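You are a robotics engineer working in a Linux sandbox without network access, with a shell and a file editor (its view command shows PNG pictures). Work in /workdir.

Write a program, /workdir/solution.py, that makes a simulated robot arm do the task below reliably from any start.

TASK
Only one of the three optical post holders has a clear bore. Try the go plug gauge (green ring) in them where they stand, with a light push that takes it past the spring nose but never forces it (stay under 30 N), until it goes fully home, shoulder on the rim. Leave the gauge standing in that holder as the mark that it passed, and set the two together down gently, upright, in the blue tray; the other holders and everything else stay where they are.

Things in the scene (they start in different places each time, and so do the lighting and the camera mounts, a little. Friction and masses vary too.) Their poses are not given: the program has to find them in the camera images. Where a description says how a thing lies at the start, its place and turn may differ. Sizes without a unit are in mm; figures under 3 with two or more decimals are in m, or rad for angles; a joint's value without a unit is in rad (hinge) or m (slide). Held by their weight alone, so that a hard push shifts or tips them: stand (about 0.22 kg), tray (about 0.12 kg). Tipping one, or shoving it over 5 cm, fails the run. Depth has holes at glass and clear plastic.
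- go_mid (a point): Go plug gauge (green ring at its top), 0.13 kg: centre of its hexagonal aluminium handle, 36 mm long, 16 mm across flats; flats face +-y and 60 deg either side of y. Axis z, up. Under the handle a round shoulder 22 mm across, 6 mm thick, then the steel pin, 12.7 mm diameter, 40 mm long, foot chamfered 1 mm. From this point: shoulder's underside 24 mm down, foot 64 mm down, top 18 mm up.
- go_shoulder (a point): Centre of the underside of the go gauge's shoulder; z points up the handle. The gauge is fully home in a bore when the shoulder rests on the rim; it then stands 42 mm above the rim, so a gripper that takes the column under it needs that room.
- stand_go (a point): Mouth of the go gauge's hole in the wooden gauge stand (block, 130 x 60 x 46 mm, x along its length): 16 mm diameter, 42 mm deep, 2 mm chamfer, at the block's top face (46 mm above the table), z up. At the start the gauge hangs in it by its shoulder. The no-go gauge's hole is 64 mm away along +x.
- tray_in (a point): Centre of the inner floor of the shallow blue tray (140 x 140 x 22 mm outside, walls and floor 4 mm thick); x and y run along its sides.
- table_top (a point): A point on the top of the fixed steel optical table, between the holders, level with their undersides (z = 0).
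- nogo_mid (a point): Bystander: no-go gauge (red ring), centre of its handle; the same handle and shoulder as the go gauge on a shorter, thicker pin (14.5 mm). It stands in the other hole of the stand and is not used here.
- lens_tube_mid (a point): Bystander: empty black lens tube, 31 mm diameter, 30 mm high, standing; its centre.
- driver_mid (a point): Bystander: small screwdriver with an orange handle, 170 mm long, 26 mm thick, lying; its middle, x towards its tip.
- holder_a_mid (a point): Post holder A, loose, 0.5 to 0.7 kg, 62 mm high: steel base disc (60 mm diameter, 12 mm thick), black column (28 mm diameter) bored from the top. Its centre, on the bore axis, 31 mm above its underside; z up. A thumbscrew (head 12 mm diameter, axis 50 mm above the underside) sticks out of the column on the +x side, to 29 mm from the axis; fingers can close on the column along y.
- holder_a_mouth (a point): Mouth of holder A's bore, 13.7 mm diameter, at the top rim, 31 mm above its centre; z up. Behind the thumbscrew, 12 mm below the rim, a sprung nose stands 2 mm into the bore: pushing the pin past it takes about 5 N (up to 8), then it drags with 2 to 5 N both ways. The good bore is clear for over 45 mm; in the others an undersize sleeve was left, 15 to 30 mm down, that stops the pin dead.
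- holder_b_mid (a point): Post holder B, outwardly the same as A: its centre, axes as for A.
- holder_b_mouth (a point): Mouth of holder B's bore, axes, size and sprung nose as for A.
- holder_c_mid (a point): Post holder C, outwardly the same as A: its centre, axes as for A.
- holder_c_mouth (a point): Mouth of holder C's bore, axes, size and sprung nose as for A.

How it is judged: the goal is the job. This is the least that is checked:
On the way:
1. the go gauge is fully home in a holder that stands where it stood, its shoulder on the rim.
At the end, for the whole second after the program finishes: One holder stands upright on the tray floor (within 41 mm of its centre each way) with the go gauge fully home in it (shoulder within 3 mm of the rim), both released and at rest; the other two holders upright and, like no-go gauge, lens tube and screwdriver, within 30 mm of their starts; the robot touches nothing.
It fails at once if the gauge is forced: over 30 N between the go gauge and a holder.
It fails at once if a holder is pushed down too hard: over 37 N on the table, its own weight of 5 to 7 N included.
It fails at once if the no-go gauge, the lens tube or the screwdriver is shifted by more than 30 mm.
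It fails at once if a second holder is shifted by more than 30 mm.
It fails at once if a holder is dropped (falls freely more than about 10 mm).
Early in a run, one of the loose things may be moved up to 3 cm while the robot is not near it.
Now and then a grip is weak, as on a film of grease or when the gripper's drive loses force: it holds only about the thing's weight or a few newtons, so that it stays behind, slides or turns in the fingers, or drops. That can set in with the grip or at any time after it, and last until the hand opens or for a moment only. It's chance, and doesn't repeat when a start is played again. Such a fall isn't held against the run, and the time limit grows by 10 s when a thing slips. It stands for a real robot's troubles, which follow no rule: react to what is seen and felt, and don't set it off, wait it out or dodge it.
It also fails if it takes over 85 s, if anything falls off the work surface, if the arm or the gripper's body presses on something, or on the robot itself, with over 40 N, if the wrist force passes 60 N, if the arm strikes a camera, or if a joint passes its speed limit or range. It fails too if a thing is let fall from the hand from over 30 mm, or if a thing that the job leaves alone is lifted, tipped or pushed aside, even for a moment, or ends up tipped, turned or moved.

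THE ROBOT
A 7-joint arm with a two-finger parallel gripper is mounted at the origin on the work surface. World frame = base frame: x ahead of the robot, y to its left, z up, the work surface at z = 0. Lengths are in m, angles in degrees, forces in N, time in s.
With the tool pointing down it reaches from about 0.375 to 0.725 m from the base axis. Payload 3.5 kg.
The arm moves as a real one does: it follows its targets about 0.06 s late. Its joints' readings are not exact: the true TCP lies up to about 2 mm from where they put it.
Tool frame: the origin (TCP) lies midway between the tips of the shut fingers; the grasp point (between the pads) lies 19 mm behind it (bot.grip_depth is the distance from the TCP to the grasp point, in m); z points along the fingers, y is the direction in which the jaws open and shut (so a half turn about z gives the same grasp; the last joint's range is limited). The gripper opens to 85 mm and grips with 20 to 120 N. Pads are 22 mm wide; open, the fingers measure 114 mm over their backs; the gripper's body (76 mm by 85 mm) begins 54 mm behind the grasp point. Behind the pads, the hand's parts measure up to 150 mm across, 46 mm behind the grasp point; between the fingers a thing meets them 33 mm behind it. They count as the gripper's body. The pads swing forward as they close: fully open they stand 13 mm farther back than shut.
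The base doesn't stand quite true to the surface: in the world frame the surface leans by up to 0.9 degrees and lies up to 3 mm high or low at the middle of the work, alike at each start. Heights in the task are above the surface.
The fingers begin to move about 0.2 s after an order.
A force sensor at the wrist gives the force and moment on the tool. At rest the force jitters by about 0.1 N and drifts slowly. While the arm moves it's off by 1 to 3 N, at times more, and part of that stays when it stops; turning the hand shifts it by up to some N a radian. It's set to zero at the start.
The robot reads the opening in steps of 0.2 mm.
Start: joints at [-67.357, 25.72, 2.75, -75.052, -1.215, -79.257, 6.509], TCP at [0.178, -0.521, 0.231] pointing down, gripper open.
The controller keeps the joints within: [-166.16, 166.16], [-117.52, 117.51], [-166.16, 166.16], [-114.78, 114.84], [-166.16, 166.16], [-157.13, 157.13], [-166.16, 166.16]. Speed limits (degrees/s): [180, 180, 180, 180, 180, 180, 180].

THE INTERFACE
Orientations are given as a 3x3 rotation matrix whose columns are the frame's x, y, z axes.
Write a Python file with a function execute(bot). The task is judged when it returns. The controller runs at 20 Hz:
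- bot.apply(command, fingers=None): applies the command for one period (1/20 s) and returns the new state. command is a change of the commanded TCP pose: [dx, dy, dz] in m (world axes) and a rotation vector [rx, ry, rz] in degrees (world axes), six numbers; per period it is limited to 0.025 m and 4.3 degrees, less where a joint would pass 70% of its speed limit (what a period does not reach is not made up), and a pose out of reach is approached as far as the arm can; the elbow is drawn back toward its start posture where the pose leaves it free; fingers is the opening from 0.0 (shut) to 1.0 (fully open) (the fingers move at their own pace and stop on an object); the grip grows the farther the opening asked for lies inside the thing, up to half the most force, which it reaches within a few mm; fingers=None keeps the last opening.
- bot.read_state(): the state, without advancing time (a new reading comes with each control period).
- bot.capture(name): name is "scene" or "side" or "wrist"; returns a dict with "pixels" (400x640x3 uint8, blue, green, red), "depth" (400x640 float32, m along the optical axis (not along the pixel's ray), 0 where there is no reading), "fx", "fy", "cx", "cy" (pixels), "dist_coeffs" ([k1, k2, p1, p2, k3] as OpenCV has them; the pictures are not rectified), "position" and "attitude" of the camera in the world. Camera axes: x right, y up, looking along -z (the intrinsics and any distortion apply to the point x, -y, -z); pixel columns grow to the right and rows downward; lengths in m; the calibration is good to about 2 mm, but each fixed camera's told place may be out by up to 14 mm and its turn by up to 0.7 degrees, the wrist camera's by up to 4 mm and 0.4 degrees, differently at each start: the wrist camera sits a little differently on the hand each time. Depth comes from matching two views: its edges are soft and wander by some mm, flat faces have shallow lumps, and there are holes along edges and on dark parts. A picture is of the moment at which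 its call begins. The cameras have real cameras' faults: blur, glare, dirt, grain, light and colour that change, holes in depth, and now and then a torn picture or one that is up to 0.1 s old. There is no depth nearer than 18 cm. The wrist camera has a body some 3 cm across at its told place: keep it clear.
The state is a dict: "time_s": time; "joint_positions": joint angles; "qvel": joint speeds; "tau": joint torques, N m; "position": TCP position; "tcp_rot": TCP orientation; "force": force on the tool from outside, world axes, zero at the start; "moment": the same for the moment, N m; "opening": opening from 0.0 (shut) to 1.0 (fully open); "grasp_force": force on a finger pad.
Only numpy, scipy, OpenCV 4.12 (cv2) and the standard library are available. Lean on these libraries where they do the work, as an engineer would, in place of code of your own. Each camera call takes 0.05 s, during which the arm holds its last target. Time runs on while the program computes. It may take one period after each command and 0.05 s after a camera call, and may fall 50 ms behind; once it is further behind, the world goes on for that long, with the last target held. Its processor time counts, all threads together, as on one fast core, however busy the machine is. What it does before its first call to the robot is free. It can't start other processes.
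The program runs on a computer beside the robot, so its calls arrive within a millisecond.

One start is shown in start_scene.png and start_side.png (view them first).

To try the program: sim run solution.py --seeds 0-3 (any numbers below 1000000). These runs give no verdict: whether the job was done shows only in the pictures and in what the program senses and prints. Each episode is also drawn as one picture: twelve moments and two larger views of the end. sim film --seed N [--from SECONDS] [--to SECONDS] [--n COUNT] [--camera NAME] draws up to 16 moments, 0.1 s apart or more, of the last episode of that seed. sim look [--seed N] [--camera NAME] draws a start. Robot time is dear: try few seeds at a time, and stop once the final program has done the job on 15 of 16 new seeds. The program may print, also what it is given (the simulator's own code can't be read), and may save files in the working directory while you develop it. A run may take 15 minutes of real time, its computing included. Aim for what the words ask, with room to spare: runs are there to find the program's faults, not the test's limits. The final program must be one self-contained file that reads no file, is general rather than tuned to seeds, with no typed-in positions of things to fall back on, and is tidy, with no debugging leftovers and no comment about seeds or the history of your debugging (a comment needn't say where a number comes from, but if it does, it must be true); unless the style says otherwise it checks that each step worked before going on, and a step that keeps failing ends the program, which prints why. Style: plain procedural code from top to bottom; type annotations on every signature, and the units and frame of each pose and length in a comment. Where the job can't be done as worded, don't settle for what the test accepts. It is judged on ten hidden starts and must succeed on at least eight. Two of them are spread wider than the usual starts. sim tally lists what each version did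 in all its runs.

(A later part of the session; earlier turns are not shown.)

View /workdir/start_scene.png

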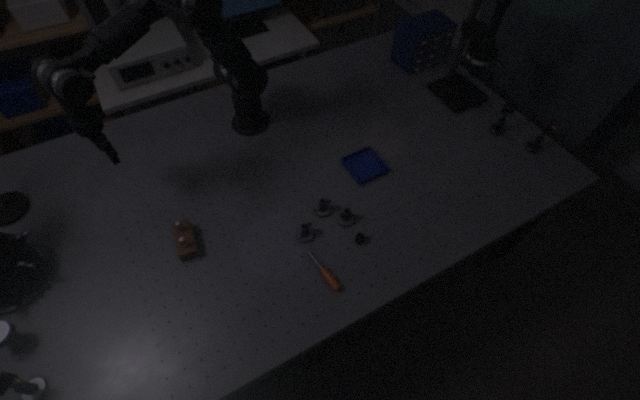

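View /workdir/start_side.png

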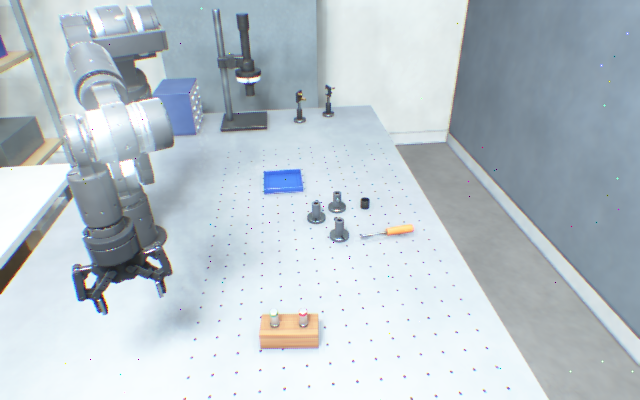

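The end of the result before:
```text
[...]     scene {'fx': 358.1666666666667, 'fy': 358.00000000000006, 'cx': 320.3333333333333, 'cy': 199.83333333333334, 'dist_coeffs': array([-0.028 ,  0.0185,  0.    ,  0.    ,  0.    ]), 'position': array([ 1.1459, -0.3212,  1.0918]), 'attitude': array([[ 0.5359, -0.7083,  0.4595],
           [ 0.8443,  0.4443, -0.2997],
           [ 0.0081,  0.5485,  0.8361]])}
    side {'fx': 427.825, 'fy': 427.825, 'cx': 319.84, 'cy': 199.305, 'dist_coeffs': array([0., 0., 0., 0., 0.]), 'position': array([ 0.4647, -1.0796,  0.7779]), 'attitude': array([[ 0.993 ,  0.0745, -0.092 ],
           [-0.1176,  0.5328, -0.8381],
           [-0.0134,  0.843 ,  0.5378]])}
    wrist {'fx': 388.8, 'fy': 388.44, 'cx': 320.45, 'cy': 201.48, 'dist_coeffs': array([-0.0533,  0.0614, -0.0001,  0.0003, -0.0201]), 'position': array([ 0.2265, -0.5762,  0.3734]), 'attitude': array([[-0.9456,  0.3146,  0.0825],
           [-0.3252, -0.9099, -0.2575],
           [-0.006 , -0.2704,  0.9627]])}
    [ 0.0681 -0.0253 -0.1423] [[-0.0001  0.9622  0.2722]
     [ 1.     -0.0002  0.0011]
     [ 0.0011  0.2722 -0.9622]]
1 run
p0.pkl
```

```bash
cd /workdir; cat > p1.py <<'E'
import numpy as np, pickle, time
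from scipy.spatial.transform import Rotation as Ro
np.set_printoptions(precision=4,suppress=True)
def down(yaw):
    c,s=np.cos(np.radians(yaw)),np.sin(np.radians(yaw))
    return np.array([[c,s,0],[s,-c,0],[0,0,-1.]])
def execute(bot):
    s=bot.read_state(); P=np.array(s['position']);R=np.array(s['tcp_rot'])
    out=[];log=[]
    def move(p,r,T):
        nonlocal P,R
        n=int(T*20); p0=P.copy(); rv=Ro.from_matrix(r@R.T).as_rotvec(degrees=True); last=0
        for i in range(1,n+1):
            u=i/n; u=u*u*(3-2*u)
            s=bot.apply(np.r_[(p-p0)*(u-last),rv*(u-last)]); last=u; log.append(s)
        P=np.array(p);R=r
        for i in range(8): s=bot.apply(np.zeros(6)); log.append(s)
        print(s['time_s'],s['position']-P,Ro.from_matrix(s['tcp_rot']@R.T).as_rotvec(degrees=True),s['force'],s['joint_positions'])
    def cap(n): out.append((n,bot.capture(n),bot.read_state()))
    cap('side');cap('scene')
    for p,y,T in [((.45,-.25,.30),0,2),((.48,0,.30),0,1.2),((.45,.25,.30),0,1.2),((.52,0.05,.16),0,1.2),((.52,-.1,.16),0,1)]:
        move(np.array(p),down(y),T); cap('wrist')
    pickle.dump((out,log),open(f'd/p1_{int(time.time()*10)}.pkl','wb'))
E
sim run p1.py --seeds 1-3; ls d
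```

```text
seed 1: ran (10.43 s, 0.18 s of it while the program computed)
  peaks (forces smoothed over 0.04 s; joint_speed as a share of its limit): {'wrist_N': 1.87, 'joint_speed': 0.22}
  printed:
    2.6833 [-0.0055 -0.0033  0.0004] [-0.3645  0.1668 -0.5066] [1.1615 3.5544 0.1012] [-34.6365  16.8859  15.4372 -76.7396  -4.8404 -86.9966 -19.0718]
    4.3333 [-0.0038 -0.0027  0.0004] [-0.3387  0.1116 -0.4373] [1.1596 4.167  0.1323] [ -5.6503  12.0356  15.1028 -83.0128  -3.441  -85.5292   9.8499]
    5.9833 [-0.0027 -0.0024  0.0004] [-0.3291  0.0958 -0.3823] [ 0.7697  3.9899 -0.0472] [ 22.7554  16.8336  17.0093 -76.8202  -5.0592 -87.3373  39.7174]
    7.6333 [-0.0043 -0.0008 -0.0001] [-0.291   0.1919 -0.1473] [1.1976 4.2525 0.0671] [  8.7499  24.2413   3.8978 -88.8423  -1.9982 -67.2284  13.2329]
    9.0833 [-0.0037 -0.001   0.0004] [-0.2829  0.095  -0.2093] [ 1.2643  4.1756 -0.0307] [ -5.1915  25.8647   0.2326 -86.5458  -0.4232 -67.6608  -4.6122]
seed 2: ran (10.39 s, 0.14 s of it while the program computed)
  peaks (forces smoothed over 0.04 s; joint_speed as a share of its limit): {'wrist_N': 1.87, 'joint_speed': 0.22}
  printed:
    2.6417 [-0.0055 -0.0033  0.0004] [-0.3646  0.1672 -0.5067] [-0.4422  0.8401 -0.115 ] [-34.6365  16.8854  15.4372 -76.7401  -4.8404 -86.997  -19.0718]
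    4.2917 [-0.0038 -0.0027  0.0004] [-0.339   0.1126 -0.4379] [-0.0252  1.6616 -0.0511] [ -5.6503  12.0356  15.1025 -83.0137  -3.441  -85.5294   9.8504]
    5.9417 [-0.0027 -0.0024  0.0004] [-0.3285  0.0961 -0.3822] [-0.4587  1.4399  0.0447] [ 22.7554  16.8335  17.0094 -76.8203  -5.0585 -87.3372  39.7173]
    7.5917 [-0.0043 -0.0008 -0.0001] [-0.2911  0.1922 -0.1484] [-0.3676  1.5392  0.2542] [  8.75    24.241    3.8974 -88.8428  -1.998  -67.2286  13.2337]
    9.0417 [-0.0037 -0.001   0.0004] [-0.2825  0.095  -0.2096] [-0.0149  1.2754 -0.0219] [ -5.1913  25.8648   0.2328 -86.5459  -0.4229 -67.6607  -4.6116]
seed 3: ran (10.41 s, 0.16 s of it while the program computed)
  peaks (forces smoothed over 0.04 s; joint_speed as a share of its limit): {'wrist_N': 1.87, 'joint_speed': 0.22}
  printed:
    2.6583 [-0.0055 -0.0033  0.0004] [-0.3644  0.1673 -0.5054] [-1.3736 -0.3428 -0.3885] [-34.6361  16.8859  15.4375 -76.7401  -4.8405 -86.9967 -19.0724]
    4.3083 [-0.0038 -0.0027  0.0004] [-0.3393  0.1113 -0.4372] [-1.1825 -0.0143 -0.1347] [ -5.6501  12.0352  15.1024 -83.0132  -3.4414 -85.529    9.8497]
    5.9583 [-0.0027 -0.0024  0.0004] [-0.329   0.0957 -0.3799] [-1.1458  0.0902 -0.2992] [ 22.7556  16.8334  17.0093 -76.8206  -5.0591 -87.3371  39.7152]
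    7.6083 [-0.0043 -0.0008 -0.0001] [-0.2912  0.1913 -0.1497] [-1.2528  0.0789 -0.1851] [  8.7495  24.2409   3.8977 -88.8425  -1.9985 -67.2281  13.235 ]
    9.0583 [-0.0037 -0.001   0.0004] [-0.2832  0.0943 -0.2089] [-1.3914  0.2933 -0.2744] [ -5.191   25.8644   0.2329 -86.5459  -0.4236 -67.6603  -4.6116]
seed 1 drawn, picture: /workdir/pics/film_4_1.png
seed 2 drawn, picture: /workdir/pics/film_4_2.png
seed 3 drawn, picture: /workdir/pics/film_4_3.png
3 run
p0.pkl
p1_17992184435.pkl
p1_17992184442.pkl
```

```bash
cd /workdir; cat > v.py <<'E'
import pickle,sys,cv2,numpy as np
out,log=pickle.load(open(sys.argv[1],'rb'))
rows=[]
for n,c,s in out:
    if n=='scene':continue
    d=c['depth'];v,u=np.mgrid[:400,:640]
    K=np.array([[c['fx'],0,c['cx']],[0,c['fy'],c['cy']],[0,0,1]])
    xy=cv2.undistortPoints(np.dstack([u,v]).reshape(-1,1,2).astype('f4'),K,c['dist_coeffs']).reshape(400,640,2)
    P=np.dstack([xy[...,0]*d,-xy[...,1]*d,-d])@c['attitude'].T+c['position']
    z=cv2.applyColorMap(np.clip((P[...,2]+.01)/.11*255,0,255).astype('u1'),cv2.COLORMAP_TURBO);z[d==0]=0
    rows.append(np.hstack([c['pixels'],z]))
cv2.imwrite('m.png',np.hstack([np.vstack(rows[:3]),np.vstack(rows[3:])]))
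E
ls d; python3 v.py d/p1_17992184435.pkl
```

View /workdir/m.png

```text
p0.pkl
p1_17992184435.pkl
p1_17992184442.pkl
```

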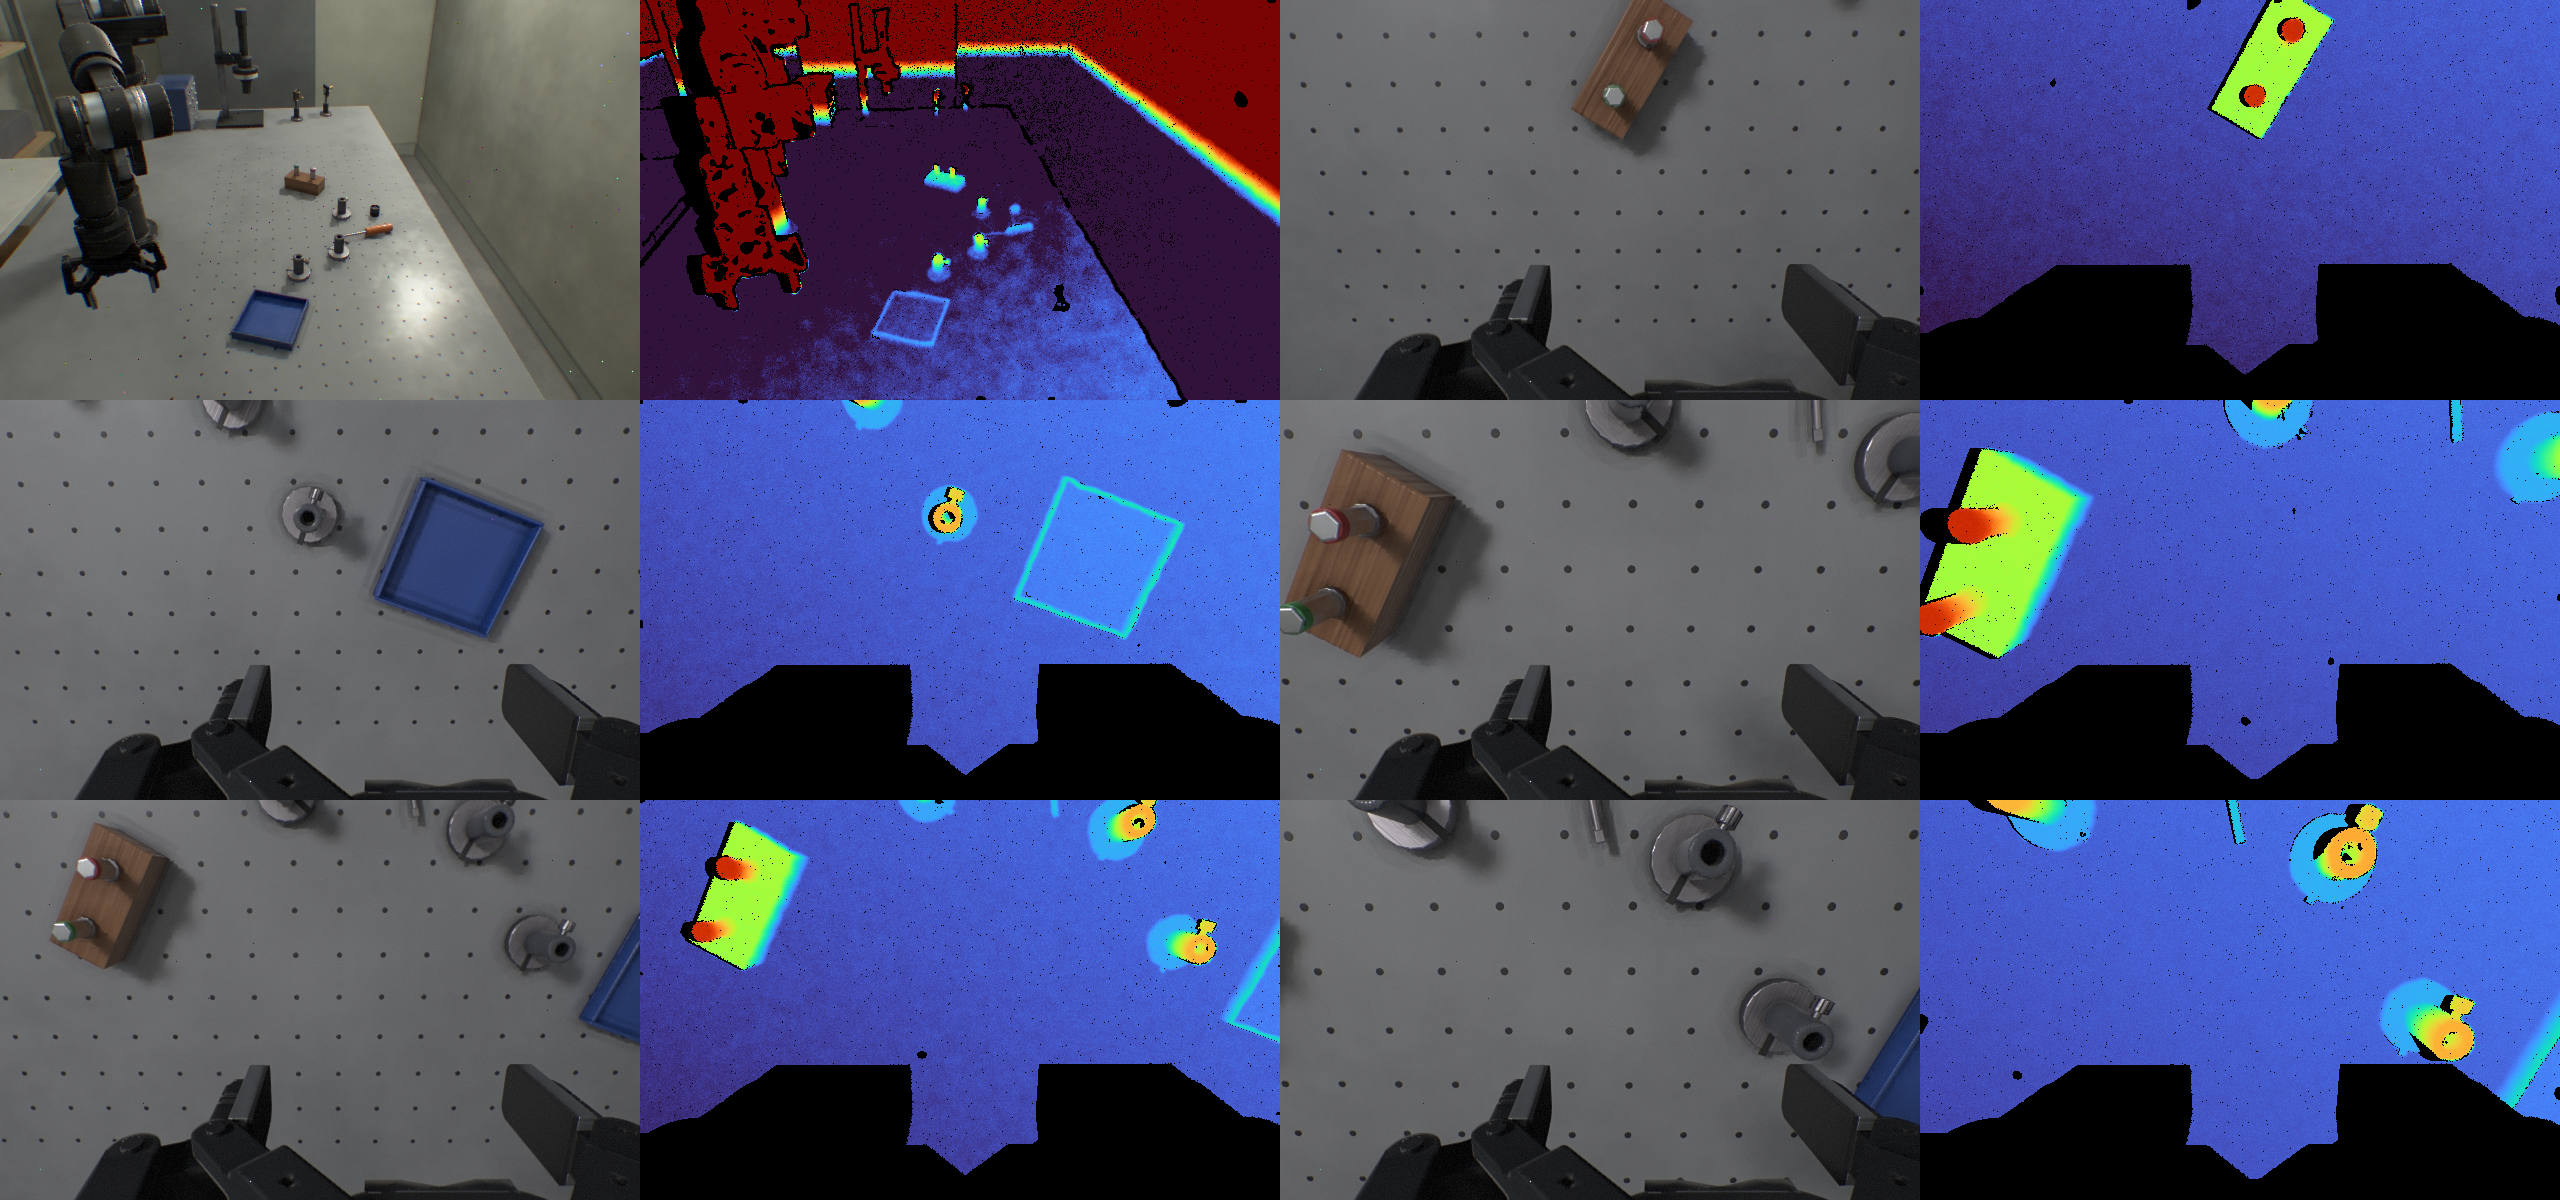

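```bash
cd /workdir; python3 -c "
import pickle,cv2,numpy as np
out,log=pickle.load(open('d/p1_17992184435.pkl','rb'))
z=lambda i,u,v,r:cv2.resize(out[i][1]['pixels'][max(0,v-r):max(0,v-r)+2*r,max(0,u-r):max(0,u-r)+2*r],(600,600),interpolation=cv2.INTER_CUBIC)
cv2.imwrite('m2.png',np.vstack([np.hstack([z(6,425,55,55),z(6,525,230,55),z(5,60,130,55)]),np.hstack([z(4,335,96,30),z(2,310,115,40),z(0,300,178,30)])]))
for s in log[30:70]: print(np.round(s['position'],4),np.round(s['force'],2))
"; python3 v.py d/p1_17992184442.pkl
```

View /workdir/m2.png

View /workdir/m.png

```text
[ 0.4055 -0.2891  0.2905] [-0.48 -0.18 -0.49]
[ 0.4127 -0.2817  0.2925] [-0.86 -0.75  0.14]
[ 0.4194 -0.2751  0.2943] [-0.71 -0.26 -0.77]
[ 0.4254 -0.2693  0.2958] [-0.14 -0.76 -0.2 ]
[ 0.4308 -0.2643  0.2971] [-1.28  0.93 -0.16]
[ 0.4354 -0.26    0.2981] [-1.9   0.45  0.06]
[ 0.4393 -0.2564  0.2989] [-1.79  0.66  0.14]
[ 0.4424 -0.2536  0.2996] [-1.49  0.09 -0.21]
[ 0.4449 -0.2512  0.3   ] [-1.11  0.27 -0.22]
[ 0.4466 -0.2496  0.3003] [-0.43  0.85 -0.41]
[ 0.4469 -0.2496  0.3004] [-1.01  0.3  -0.33]
[ 0.4466 -0.2502  0.3005] [-1.27  0.14 -0.26]
[ 0.4463 -0.2507  0.3005] [-1.43 -0.1   0.18]
[ 0.446  -0.2512  0.3004] [-1.44 -0.   -0.08]
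[ 0.4456 -0.2518  0.3004] [-1.35 -0.03 -0.39]
[ 0.4452 -0.2525  0.3004] [-1.43  0.03 -0.12]
[ 0.4446 -0.2532  0.3004] [-1.23  0.17 -0.49]
[ 0.4445 -0.2533  0.3004] [-1.37 -0.34 -0.39]
[ 0.4454 -0.2517  0.3004] [-1.18  0.02 -0.26]
[ 0.4459 -0.2503  0.3003] [-1.55 -1.03 -0.32]
[ 0.4466 -0.2466  0.3   ] [-1.2  -1.34 -0.28]
[ 0.4475 -0.2404  0.2997] [-1.82 -0.89 -1.4 ]
[ 0.4487 -0.2321  0.2997] [-1.07 -1.03 -0.8 ]
[ 0.45   -0.2222  0.2998] [-1.89 -0.82 -0.3 ]
[ 0.4514 -0.211   0.2999] [-1.9  -1.29 -0.29]
[ 0.4527 -0.1989  0.3   ] [-2.81  0.35 -0.77]
[ 0.4541 -0.1859  0.3001] [-2.2  -0.17 -0.72]
[ 0.4558 -0.1717  0.3001] [-1.72 -1.13 -0.2 ]
[ 0.4577 -0.1566  0.3002] [-0.61 -0.19 -0.21]
[ 0.4596 -0.1412  0.3002] [-0.82 -1.02  0.04]
[ 0.4615 -0.1255  0.3003] [-1.43 -1.32 -0.9 ]
[ 0.4635 -0.1099  0.3003] [-1.46  0.11 -0.19]
[ 0.4654 -0.0944  0.3003] [-1.98  0.23 -0.47]
[ 0.4672 -0.0791  0.3003] [-1.69  0.5   0.74]
[ 0.4691 -0.0641  0.3003] [-1.99  0.58  0.3 ]
[ 0.4708 -0.0493  0.3003] [-1.59  0.24 -0.04]
[ 0.4725 -0.0351  0.3002] [-1.23  0.81 -0.14]
[ 0.4735 -0.0241  0.3002] [-0.8   0.83  0.01]
[ 0.474  -0.0148  0.3003] [-1.46  0.75  0.07]
[ 0.4747 -0.0071  0.3003] [-0.6   1.44 -0.21]
```

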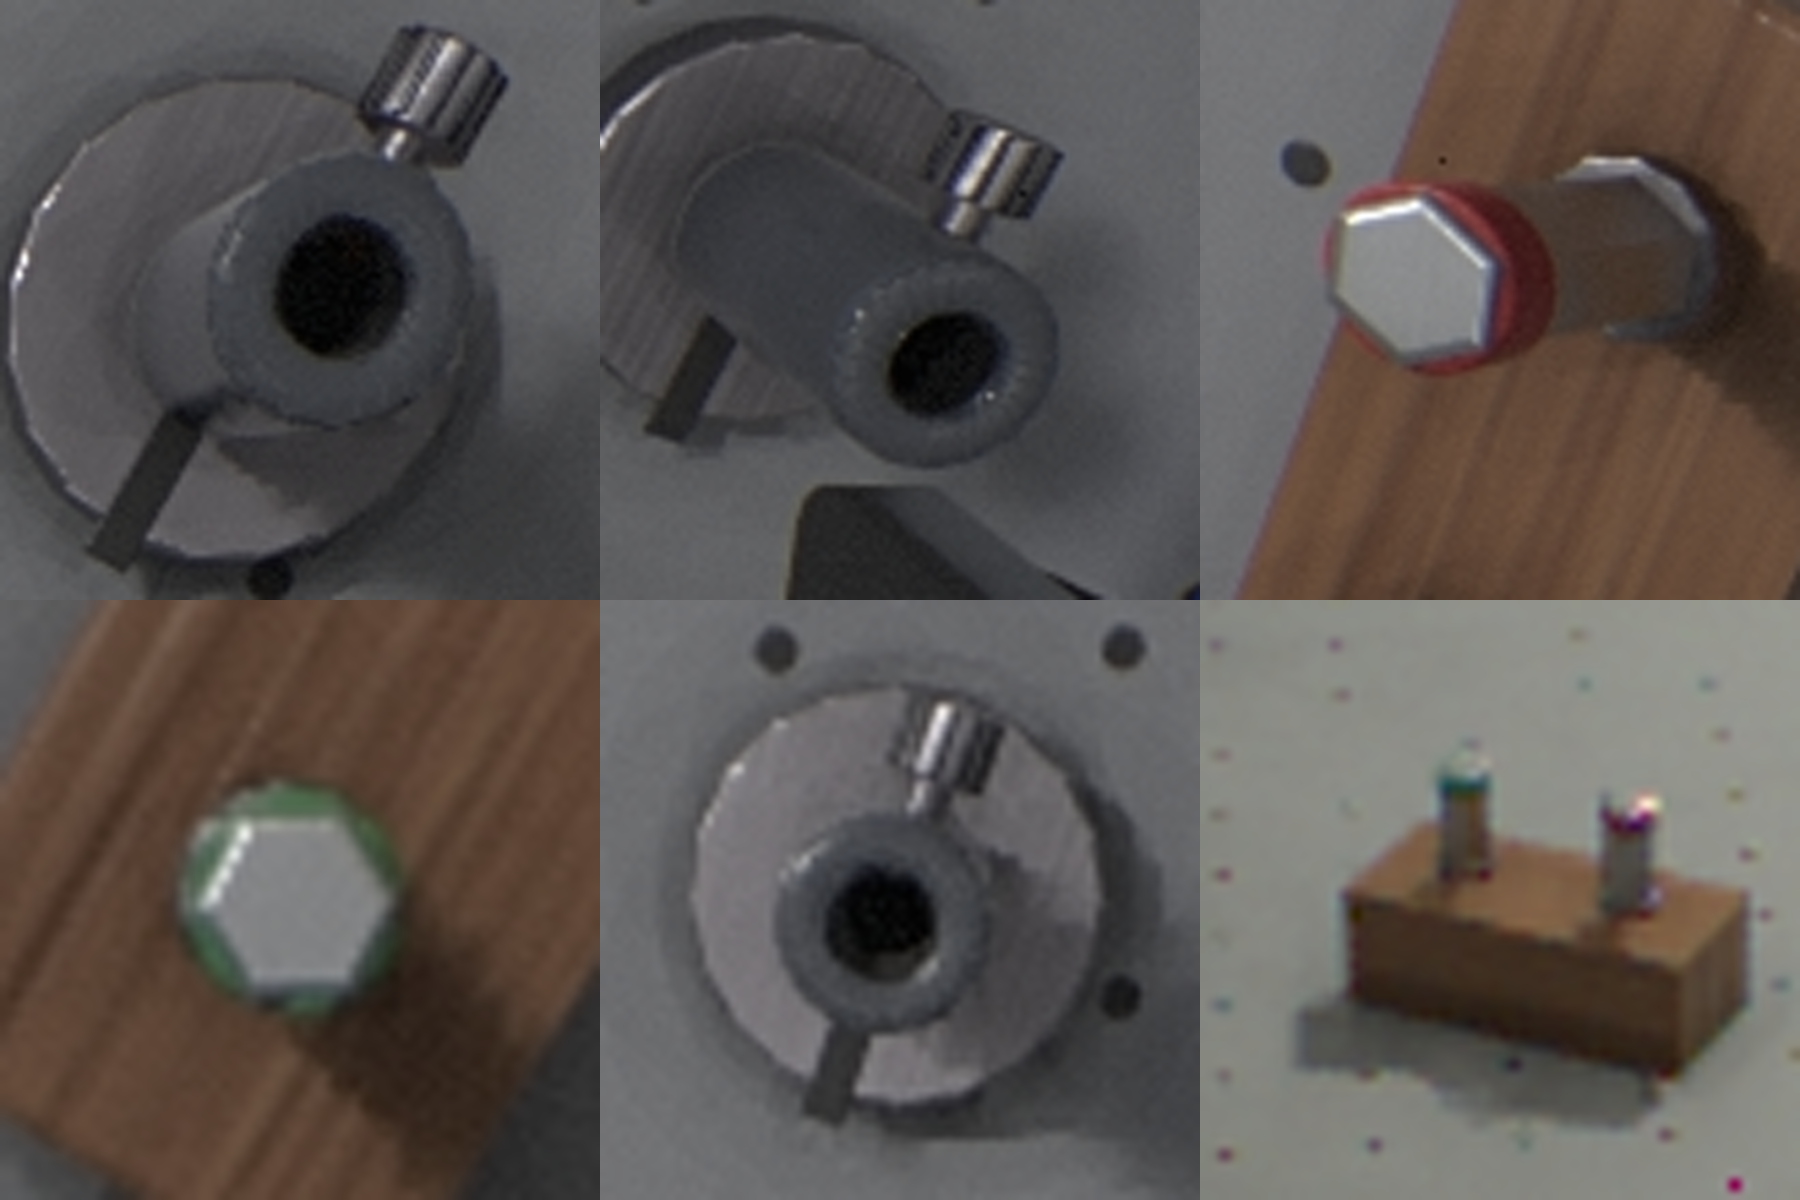

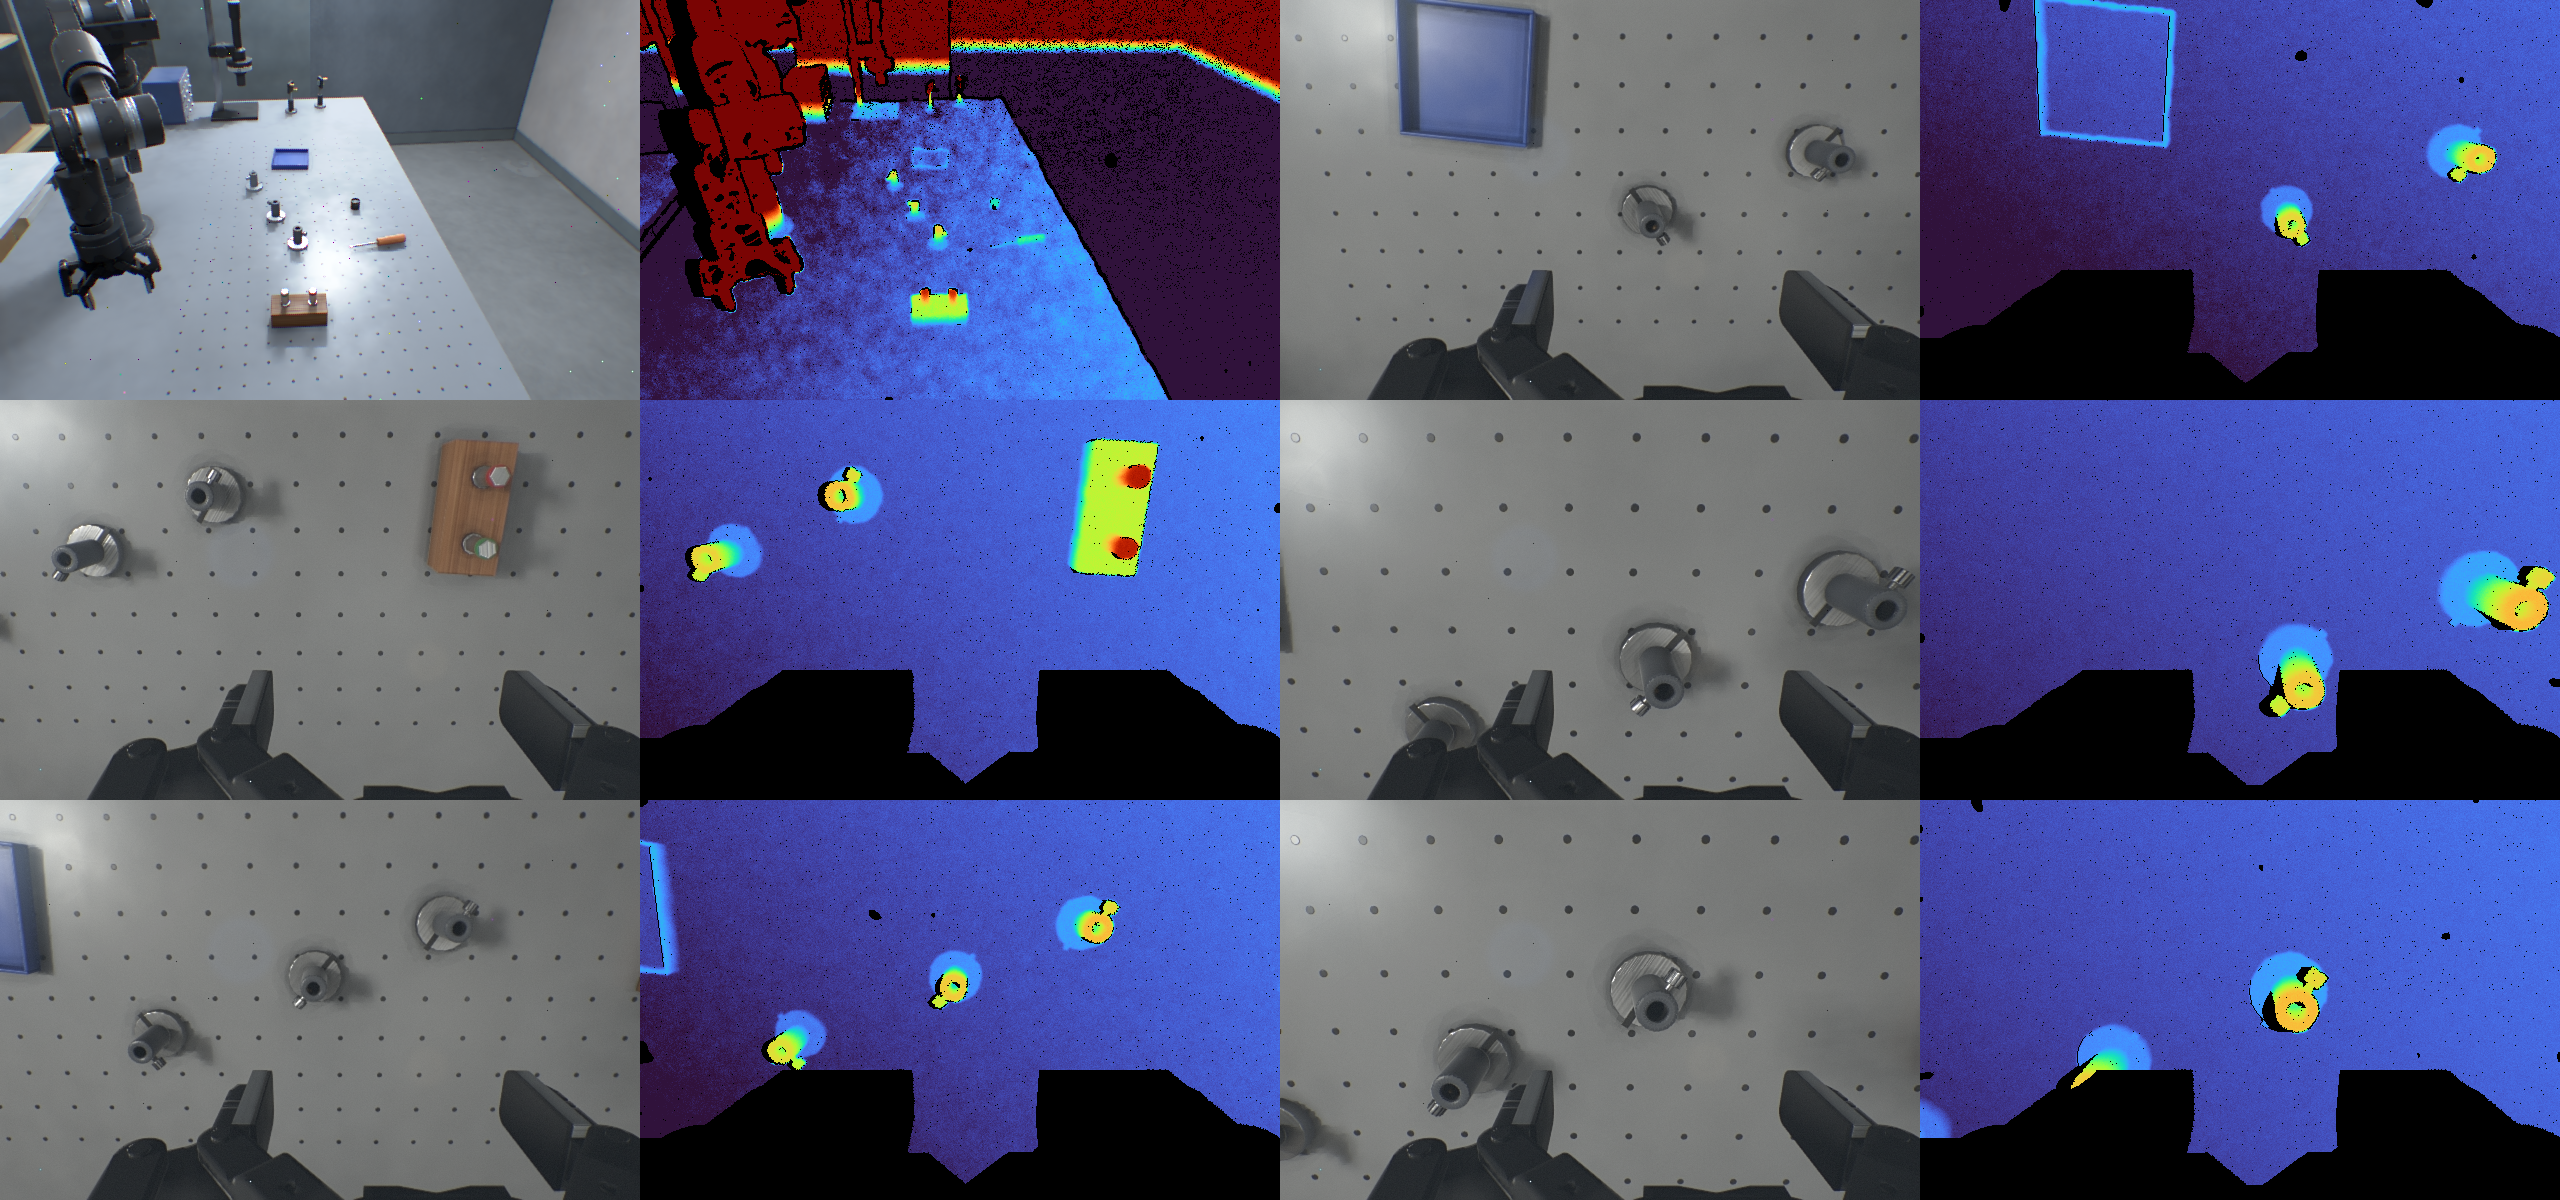

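```bash
cd /workdir; cat > lib.py <<'E'
import numpy as np, cv2, pickle, os
from scipy.spatial.transform import Rotation as Ro
np.set_printoptions(precision=4,suppress=True,linewidth=160)
_r={}
def cloud(c,step=2):
    K=np.array([[c['fx'],0,c['cx']],[0,c['fy'],c['cy']],[0,0,1]])
    key=(c['fx'],step)
    if key not in _r:
        v,u=np.mgrid[:400:step,:640:step]
        xy=cv2.undistortPoints(np.dstack([u,v]).reshape(-1,1,2).astype('f4'),K,c['dist_coeffs']).reshape(-1,2)
        _r[key]=np.c_[xy[:,0],-xy[:,1],-np.ones(len(xy))]
    d=c['depth'][::step,::step].ravel(); ok=d>0
    return (_r[key][ok]*d[ok,None])@c['attitude'].T+c['position'], c['pixels'][::step,::step].reshape(-1,3)[ok].astype('f4')
def plane(P):
    P=P[(abs(P[:,2])<.03)&(np.hypot(P[:,0],P[:,1])<.8)][::5]
    A=np.c_[P[:,:2],np.ones(len(P))]; k=np.array([0,0,np.median(P[:,2])])
    for t in (.012,.005,.003,.002):
        m=abs(A@k-P[:,2])<t; k=np.linalg.lstsq(A[m],P[m,2],rcond=None)[0]
    return k
def blobs(xy,cell=.003):
    ij=((xy+1)/cell).astype(int); g=np.zeros((700,700),'u1'); g[ij[:,0],ij[:,1]]=1
    n,l=cv2.connectedComponents(cv2.dilate(g,np.ones((3,3)))); l=l[ij[:,0],ij[:,1]]
    return [np.flatnonzero(l==i) for i in range(1,n)]
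def detect(caps):
    Ps=[];Cs=[]
    for c in caps:
        P,C=cloud(c); k=plane(P); P[:,2]-=P[:,:2]@k[:2]+k[2]
        r=np.hypot(P[:,0],P[:,1]); m=(r<.8)&(r>.25); Ps.append(P[m]);Cs.append(C[m]/np.median(C[m],0))
    P=np.vstack(Ps);C=np.vstack(Cs)
    m=(P[:,2]>.054)&(P[:,2]<.11);Q=P[m];D=C[m];H=[];G=[]
    for b in blobs(Q[:,:2]):
        if len(b)<15: continue
        top=np.percentile(Q[b,2],85); t=b[Q[b,2]>top-.005]
        g=(D[b,1]-D[b,2])/D[b].sum(1)
        xy=np.median(Q[t,:2],0)
        print('blob',len(b),xy,round(top,4),g.mean())
        (G if top>.075 else H).append((g.mean(),xy))
    return max(G,key=lambda t:t[0])[1],[h[1] for h in H]
def down(yaw,pitch=0):
    return Ro.from_euler('yz',[-pitch,yaw],degrees=True).as_matrix()@np.diag([1.,-1,-1])
class Rec:
    def __init__(s,bot): s.b=bot;s.log=[];s.caps=[];s.grip_depth=bot.grip_depth
    def apply(s,c,fingers=None):
        r=s.b.apply(c,fingers);s.log.append((np.array(c),fingers,r));return r
    def read_state(s): return s.b.read_state()
    def capture(s,n,tag=''):
        st=s.b.read_state();c=s.b.capture(n);s.caps.append((tag,c,st));return c
    def save(s,pre):
        f=f'd/{pre}_{os.urandom(2).hex()}.pkl';pickle.dump((s.caps,s.log),open(f,'wb'));print('saved',f)
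E
cat > e2.py <<'E'
def execute(b):
    bot=Rec(b)
    try: run(bot)
    finally: bot.save('e2')
def run(bot):
    s=bot.read_state(); P=np.array(s['position']);R=np.array(s['tcp_rot'])
    def hold(n,f=None):
        for i in range(n): s=bot.apply(np.zeros(6),f)
        return s
    def move(p,r,T,w=6):
        s=bot.read_state();P=s['position'];R=s['tcp_rot']
        n=int(T*20); rv=Ro.from_matrix(r@R.T).as_rotvec(degrees=True); last=0
        for i in range(1,n+1):
            u=i/n; u=u*u*(3-2*u)
            s=bot.apply(np.r_[(p-P)*(u-last),rv*(u-last)]); last=u
        s=hold(w)
        print(round(s['time_s'],2),(s['position']-p)*1e3,Ro.from_matrix(s['tcp_rot']@r.T).as_rotvec(degrees=True),s['force'])
    caps=[]
    for az,T,w in ((-35,1.5,30),(0,1.1,4),(35,1.1,4)):
        a=np.radians(az);move(np.array([.45*np.cos(a),.45*np.sin(a),.42]),down(az,15),T,w);caps.append(bot.capture('wrist','survey'))
    g,H=detect(caps)
    cam=np.array([.0681,-.0253,0])
    az=np.degrees(np.arctan2(g[1],g[0]))
    for dy,T in ((-90,2.2),(-30,1.2),(30,1.2),(90,1.2),(0,1.7)):
        r=down(az+dy);p=np.r_[g,.088+.06]-r@cam;move(p,r,T);move(p,r,.2);bot.capture('wrist','g')
    move(np.r_[g,.148],r,.7);bot.capture('wrist','gaxis')
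    h=min(H,key=lambda h:np.linalg.norm(h-g));az=np.degrees(np.arctan2(h[1],h[0]))
    for dy,T in ((-90,2.2),(-30,1.2),(30,1.2),(90,1.2),(0,1.7)):
        r=down(az+dy);p=np.r_[h,.062+.07]-r@cam;move(p,r,T);move(p,r,.2);bot.capture('wrist','h')
    move(np.r_[h,.132],r,.7);bot.capture('wrist','haxis')
E
cat lib.py e2.py > dev.py; sim run dev.py --seeds 4-5
```

```text
seed 4: ran (32.65 s)
  peaks (forces smoothed over 0.04 s; joint_speed as a share of its limit): {'wrist_N': 1.68, 'joint_speed': 0.48}
  printed:
    3.0 [-3.6806 -0.4108  0.3441] [-0.1214  0.2333 -0.218 ] [ 0.8577 -0.5343  0.1804]
    4.35 [-0.1014  0.4389  0.0369] [-0.0125 -0.0084  0.0736] [ 2.5148 -0.9689 -0.2178]
    5.7 [0.0405 1.1389 0.0419] [ 0.0131 -0.0112  0.1404] [ 4.166  -0.4096  0.5688]
    blob 220 [ 0.4918 -0.0362] 0.0626 0.007220861
    blob 157 [0.5775 0.2201] 0.0624 0.0067300075
    blob 187 [ 0.6256 -0.3445] 0.0883 -0.018985815
    blob 271 [0.6386 0.0941] 0.0623 0.0076260585
    blob 113 [ 0.6854 -0.3195] 0.0881 -0.102759056
    8.25 [ 0.4425  1.1846 -1.0694] [-1.1132 -1.267  11.9671] [-0.1016  1.9194  0.1091]
    8.75 [-0.3166 -0.1372  1.084 ] [ 0.0094 -0.046  -0.017 ] [-0.0691  2.207  -0.0562]
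    10.3 [-0.8021 -0.1706  0.2399] [-0.0088  0.0577  0.062 ] [ 0.4996 -0.1895 -0.0844]
    10.8 [-0.049   0.3659  1.039 ] [-0.0382 -0.0687 -0.0627] [ 0.4929 -0.4658 -0.0285]
    12.35 [ 1.0171  0.7542 -0.6423] [-0.0195 -0.0241  0.1044] [ 3.3028 -0.7478  0.1347]
    12.85 [-1.101  -1.1389 -0.2517] [ 0.0011  0.0722 -0.1373] [ 3.0392 -0.917   0.1622]
    14.4 [0.2479 0.3112 0.1535] [-0.0104 -0.0119  0.0438] [ 4.9183  0.9648 -0.0936]
    14.9 [-0.1132 -0.0991 -0.1352] [ 0.0083  0.0098 -0.0214] [4.875  1.07   0.0397]
    16.95 [-0.4046 -0.5797 -0.3583] [ 0.0208  0.035  -0.1349] [ 1.681  -0.7889  0.2081]
    17.45 [0.3262 0.4748 0.3561] [-0.0187 -0.0361  0.114 ] [ 1.6523 -0.9997 -0.016 ]
    18.5 [0.2677 0.0474 0.8709] [-0.0478 -0.0844  0.0201] [ 1.513  -1.0974 -0.0259]
    21.05 [-0.2972 -0.8053 -0.8345] [ 0.075   0.0202 -0.1077] [-0.3995  1.0832  0.0333]
    21.55 [0.1713 0.6026 0.1066] [ 0.0156 -0.0606  0.0775] [-0.4176  1.0767  0.1182]
    23.1 [-0.7841 -0.4308  0.3294] [-0.0641  0.0167  0.0632] [ 1.5835 -0.8121  0.0321]
    23.6 [ 0.419   0.4154 -0.3354] [ 0.0289  0.0038 -0.0466] [ 1.4312 -1.0197  0.1577]
    25.15 [ 0.3183 -0.2643  0.0198] [-0.0143 -0.035  -0.0049] [ 3.8156 -0.2762  0.0685]
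    25.65 [-0.1603  0.2442 -0.0158] [ 0.0195  0.0309 -0.0052] [ 3.9835 -0.5435 -0.0364]
    27.2 [-0.0463 -0.2022  0.0272] [-0.0137  0.0027 -0.0005] [ 4.7126  2.1209 -0.0165]
    27.7 [ 0.0465  0.2037 -0.0256] [ 0.0105 -0.0028  0.0005] [4.6816 2.3867 0.2686]
    29.75 [ 0.043   0.008  -0.0158] [ 0.0004  0.0198 -0.0952] [ 2.6877 -1.4832 -0.1845]
    30.25 [-0.0329 -0.0176  0.034 ] [ 0.0015 -0.0218  0.0857] [ 2.7275 -1.053  -0.253 ]
    31.3 [ 0.4955 -0.035  -0.2748] [-0.0144 -0.0172 -0.0049] [ 2.6735 -1.0826 -0.0509]
    saved d/e2_2beb.pkl
seed 5: ran (32.65 s)
  peaks (forces smoothed over 0.04 s; joint_speed as a share of its limit): {'wrist_N': 1.58, 'joint_speed': 0.47}
  printed:
    3.0 [-3.6776 -0.4174  0.3444] [-0.1219  0.2327 -0.2182] [-1.7391 -0.4431 -0.7857]
    4.35 [-0.0992  0.4465  0.0348] [-0.012  -0.0081  0.0745] [-2.0482 -1.7336 -0.2416]
    5.7 [0.0429 1.1421 0.0404] [ 0.0135 -0.0112  0.1408] [-1.6041 -4.0247 -0.7379]
    blob 255 [ 0.5099 -0.0972] 0.0623 0.005317858
    blob 245 [0.5107 0.1154] 0.0622 0.0049277036
    blob 158 [ 0.5173 -0.299 ] 0.0881 0.005421739
    blob 166 [ 0.5789 -0.3164] 0.0878 -0.08127054
    blob 273 [ 0.6574 -0.0114] 0.0623 0.0058381823
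    8.25 [ 0.3793  1.3059 -0.5621] [-1.1575 -1.2915 12.6633] [1.4111 0.2853 0.1843]
    8.75 [-0.2005 -0.3096  0.182 ] [-0.0254 -0.0569  0.1601] [ 2.4393 -0.3627 -0.0245]
    10.3 [-0.99   -0.0735  0.5763] [-0.0449  0.0488  0.081 ] [-0.0258 -0.3028 -0.3522]
    10.8 [-0.1225  0.3746  0.044 ] [ 0.0167 -0.0201 -0.0781] [-0.0398 -0.2603 -0.005 ]
    12.35 [ 0.1456 -0.521  -0.1109] [-0.0234 -0.0243 -0.0213] [-1.4059 -1.9549 -0.1469]
    12.85 [ 0.0632  0.4001 -0.0241] [0.0245 0.0245 0.0208] [-1.3895 -2.1082  0.0441]
    14.4 [-0.5496 -0.4827  0.0656] [-0.0281  0.0411 -0.0439] [-0.2333 -3.8442  0.0788]
    14.9 [ 1.7318  2.3462 -0.0949] [ 0.0984 -0.0426  0.2391] [-0.4746 -4.033   0.0442]
    16.95 [-0.7198 -1.4269 -0.1587] [ 0.0122  0.0523 -0.2142] [-1.0955 -1.1506  0.2323]
    17.45 [-0.7129 -0.7651  0.1966] [-0.0123 -0.0024 -0.0376] [-1.0578 -0.9599 -0.0776]
    18.5 [0.4057 0.0449 0.162 ] [-0.0281 -0.0476  0.0306] [-1.0638 -1.0689  0.0702]
    21.05 [-0.4202 -0.9717 -0.174 ] [ 0.0315  0.0143 -0.1251] [ 1.1163 -0.3362  0.4432]
    21.55 [0.095  1.1565 0.0407] [ 0.0228 -0.019   0.1267] [ 1.5082 -0.3009  0.2972]
    23.1 [-0.3872 -0.2949  0.3398] [-0.0319 -0.0261  0.0706] [-0.5575 -0.6813 -0.2271]
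    23.6 [ 0.3724  0.3326 -0.3253] [ 0.0269  0.0047 -0.0533] [-0.8848 -0.7094  0.0956]
    25.15 [ 0.0636 -0.2567  0.0011] [-0.0334 -0.0064 -0.0084] [-1.1653 -2.7385 -0.1738]
    25.65 [-0.0676  0.2344 -0.0129] [ 0.0156  0.0185 -0.0006] [-1.2211 -2.6386 -0.2091]
    27.2 [-0.06   -0.1888  0.0353] [-0.0098  0.0023 -0.0013] [ 0.3414 -4.0879 -0.0817]
    27.7 [ 0.0366  0.1877 -0.027 ] [0.0093 0.0016 0.0006] [ 0.1487 -4.1744 -0.0915]
    29.75 [ 0.1248  0.2293 -0.0933] [ 0.0166  0.0194 -0.0669] [-1.4388 -1.8379 -0.0341]
    30.25 [-0.1323 -0.2706  0.1041] [-0.0149 -0.0217  0.0489] [-1.2151 -1.9451  0.0302]
    31.3 [ 0.3723 -0.0671 -0.1273] [-0.0108 -0.0295  0.0068] [-1.2658 -1.7148  0.2247]
    saved d/e2_f9df.pkl
seed 4 drawn, picture: /workdir/pics/film_6_4.png
seed 5 drawn, picture: /workdir/pics/film_6_5.png
2 run
```

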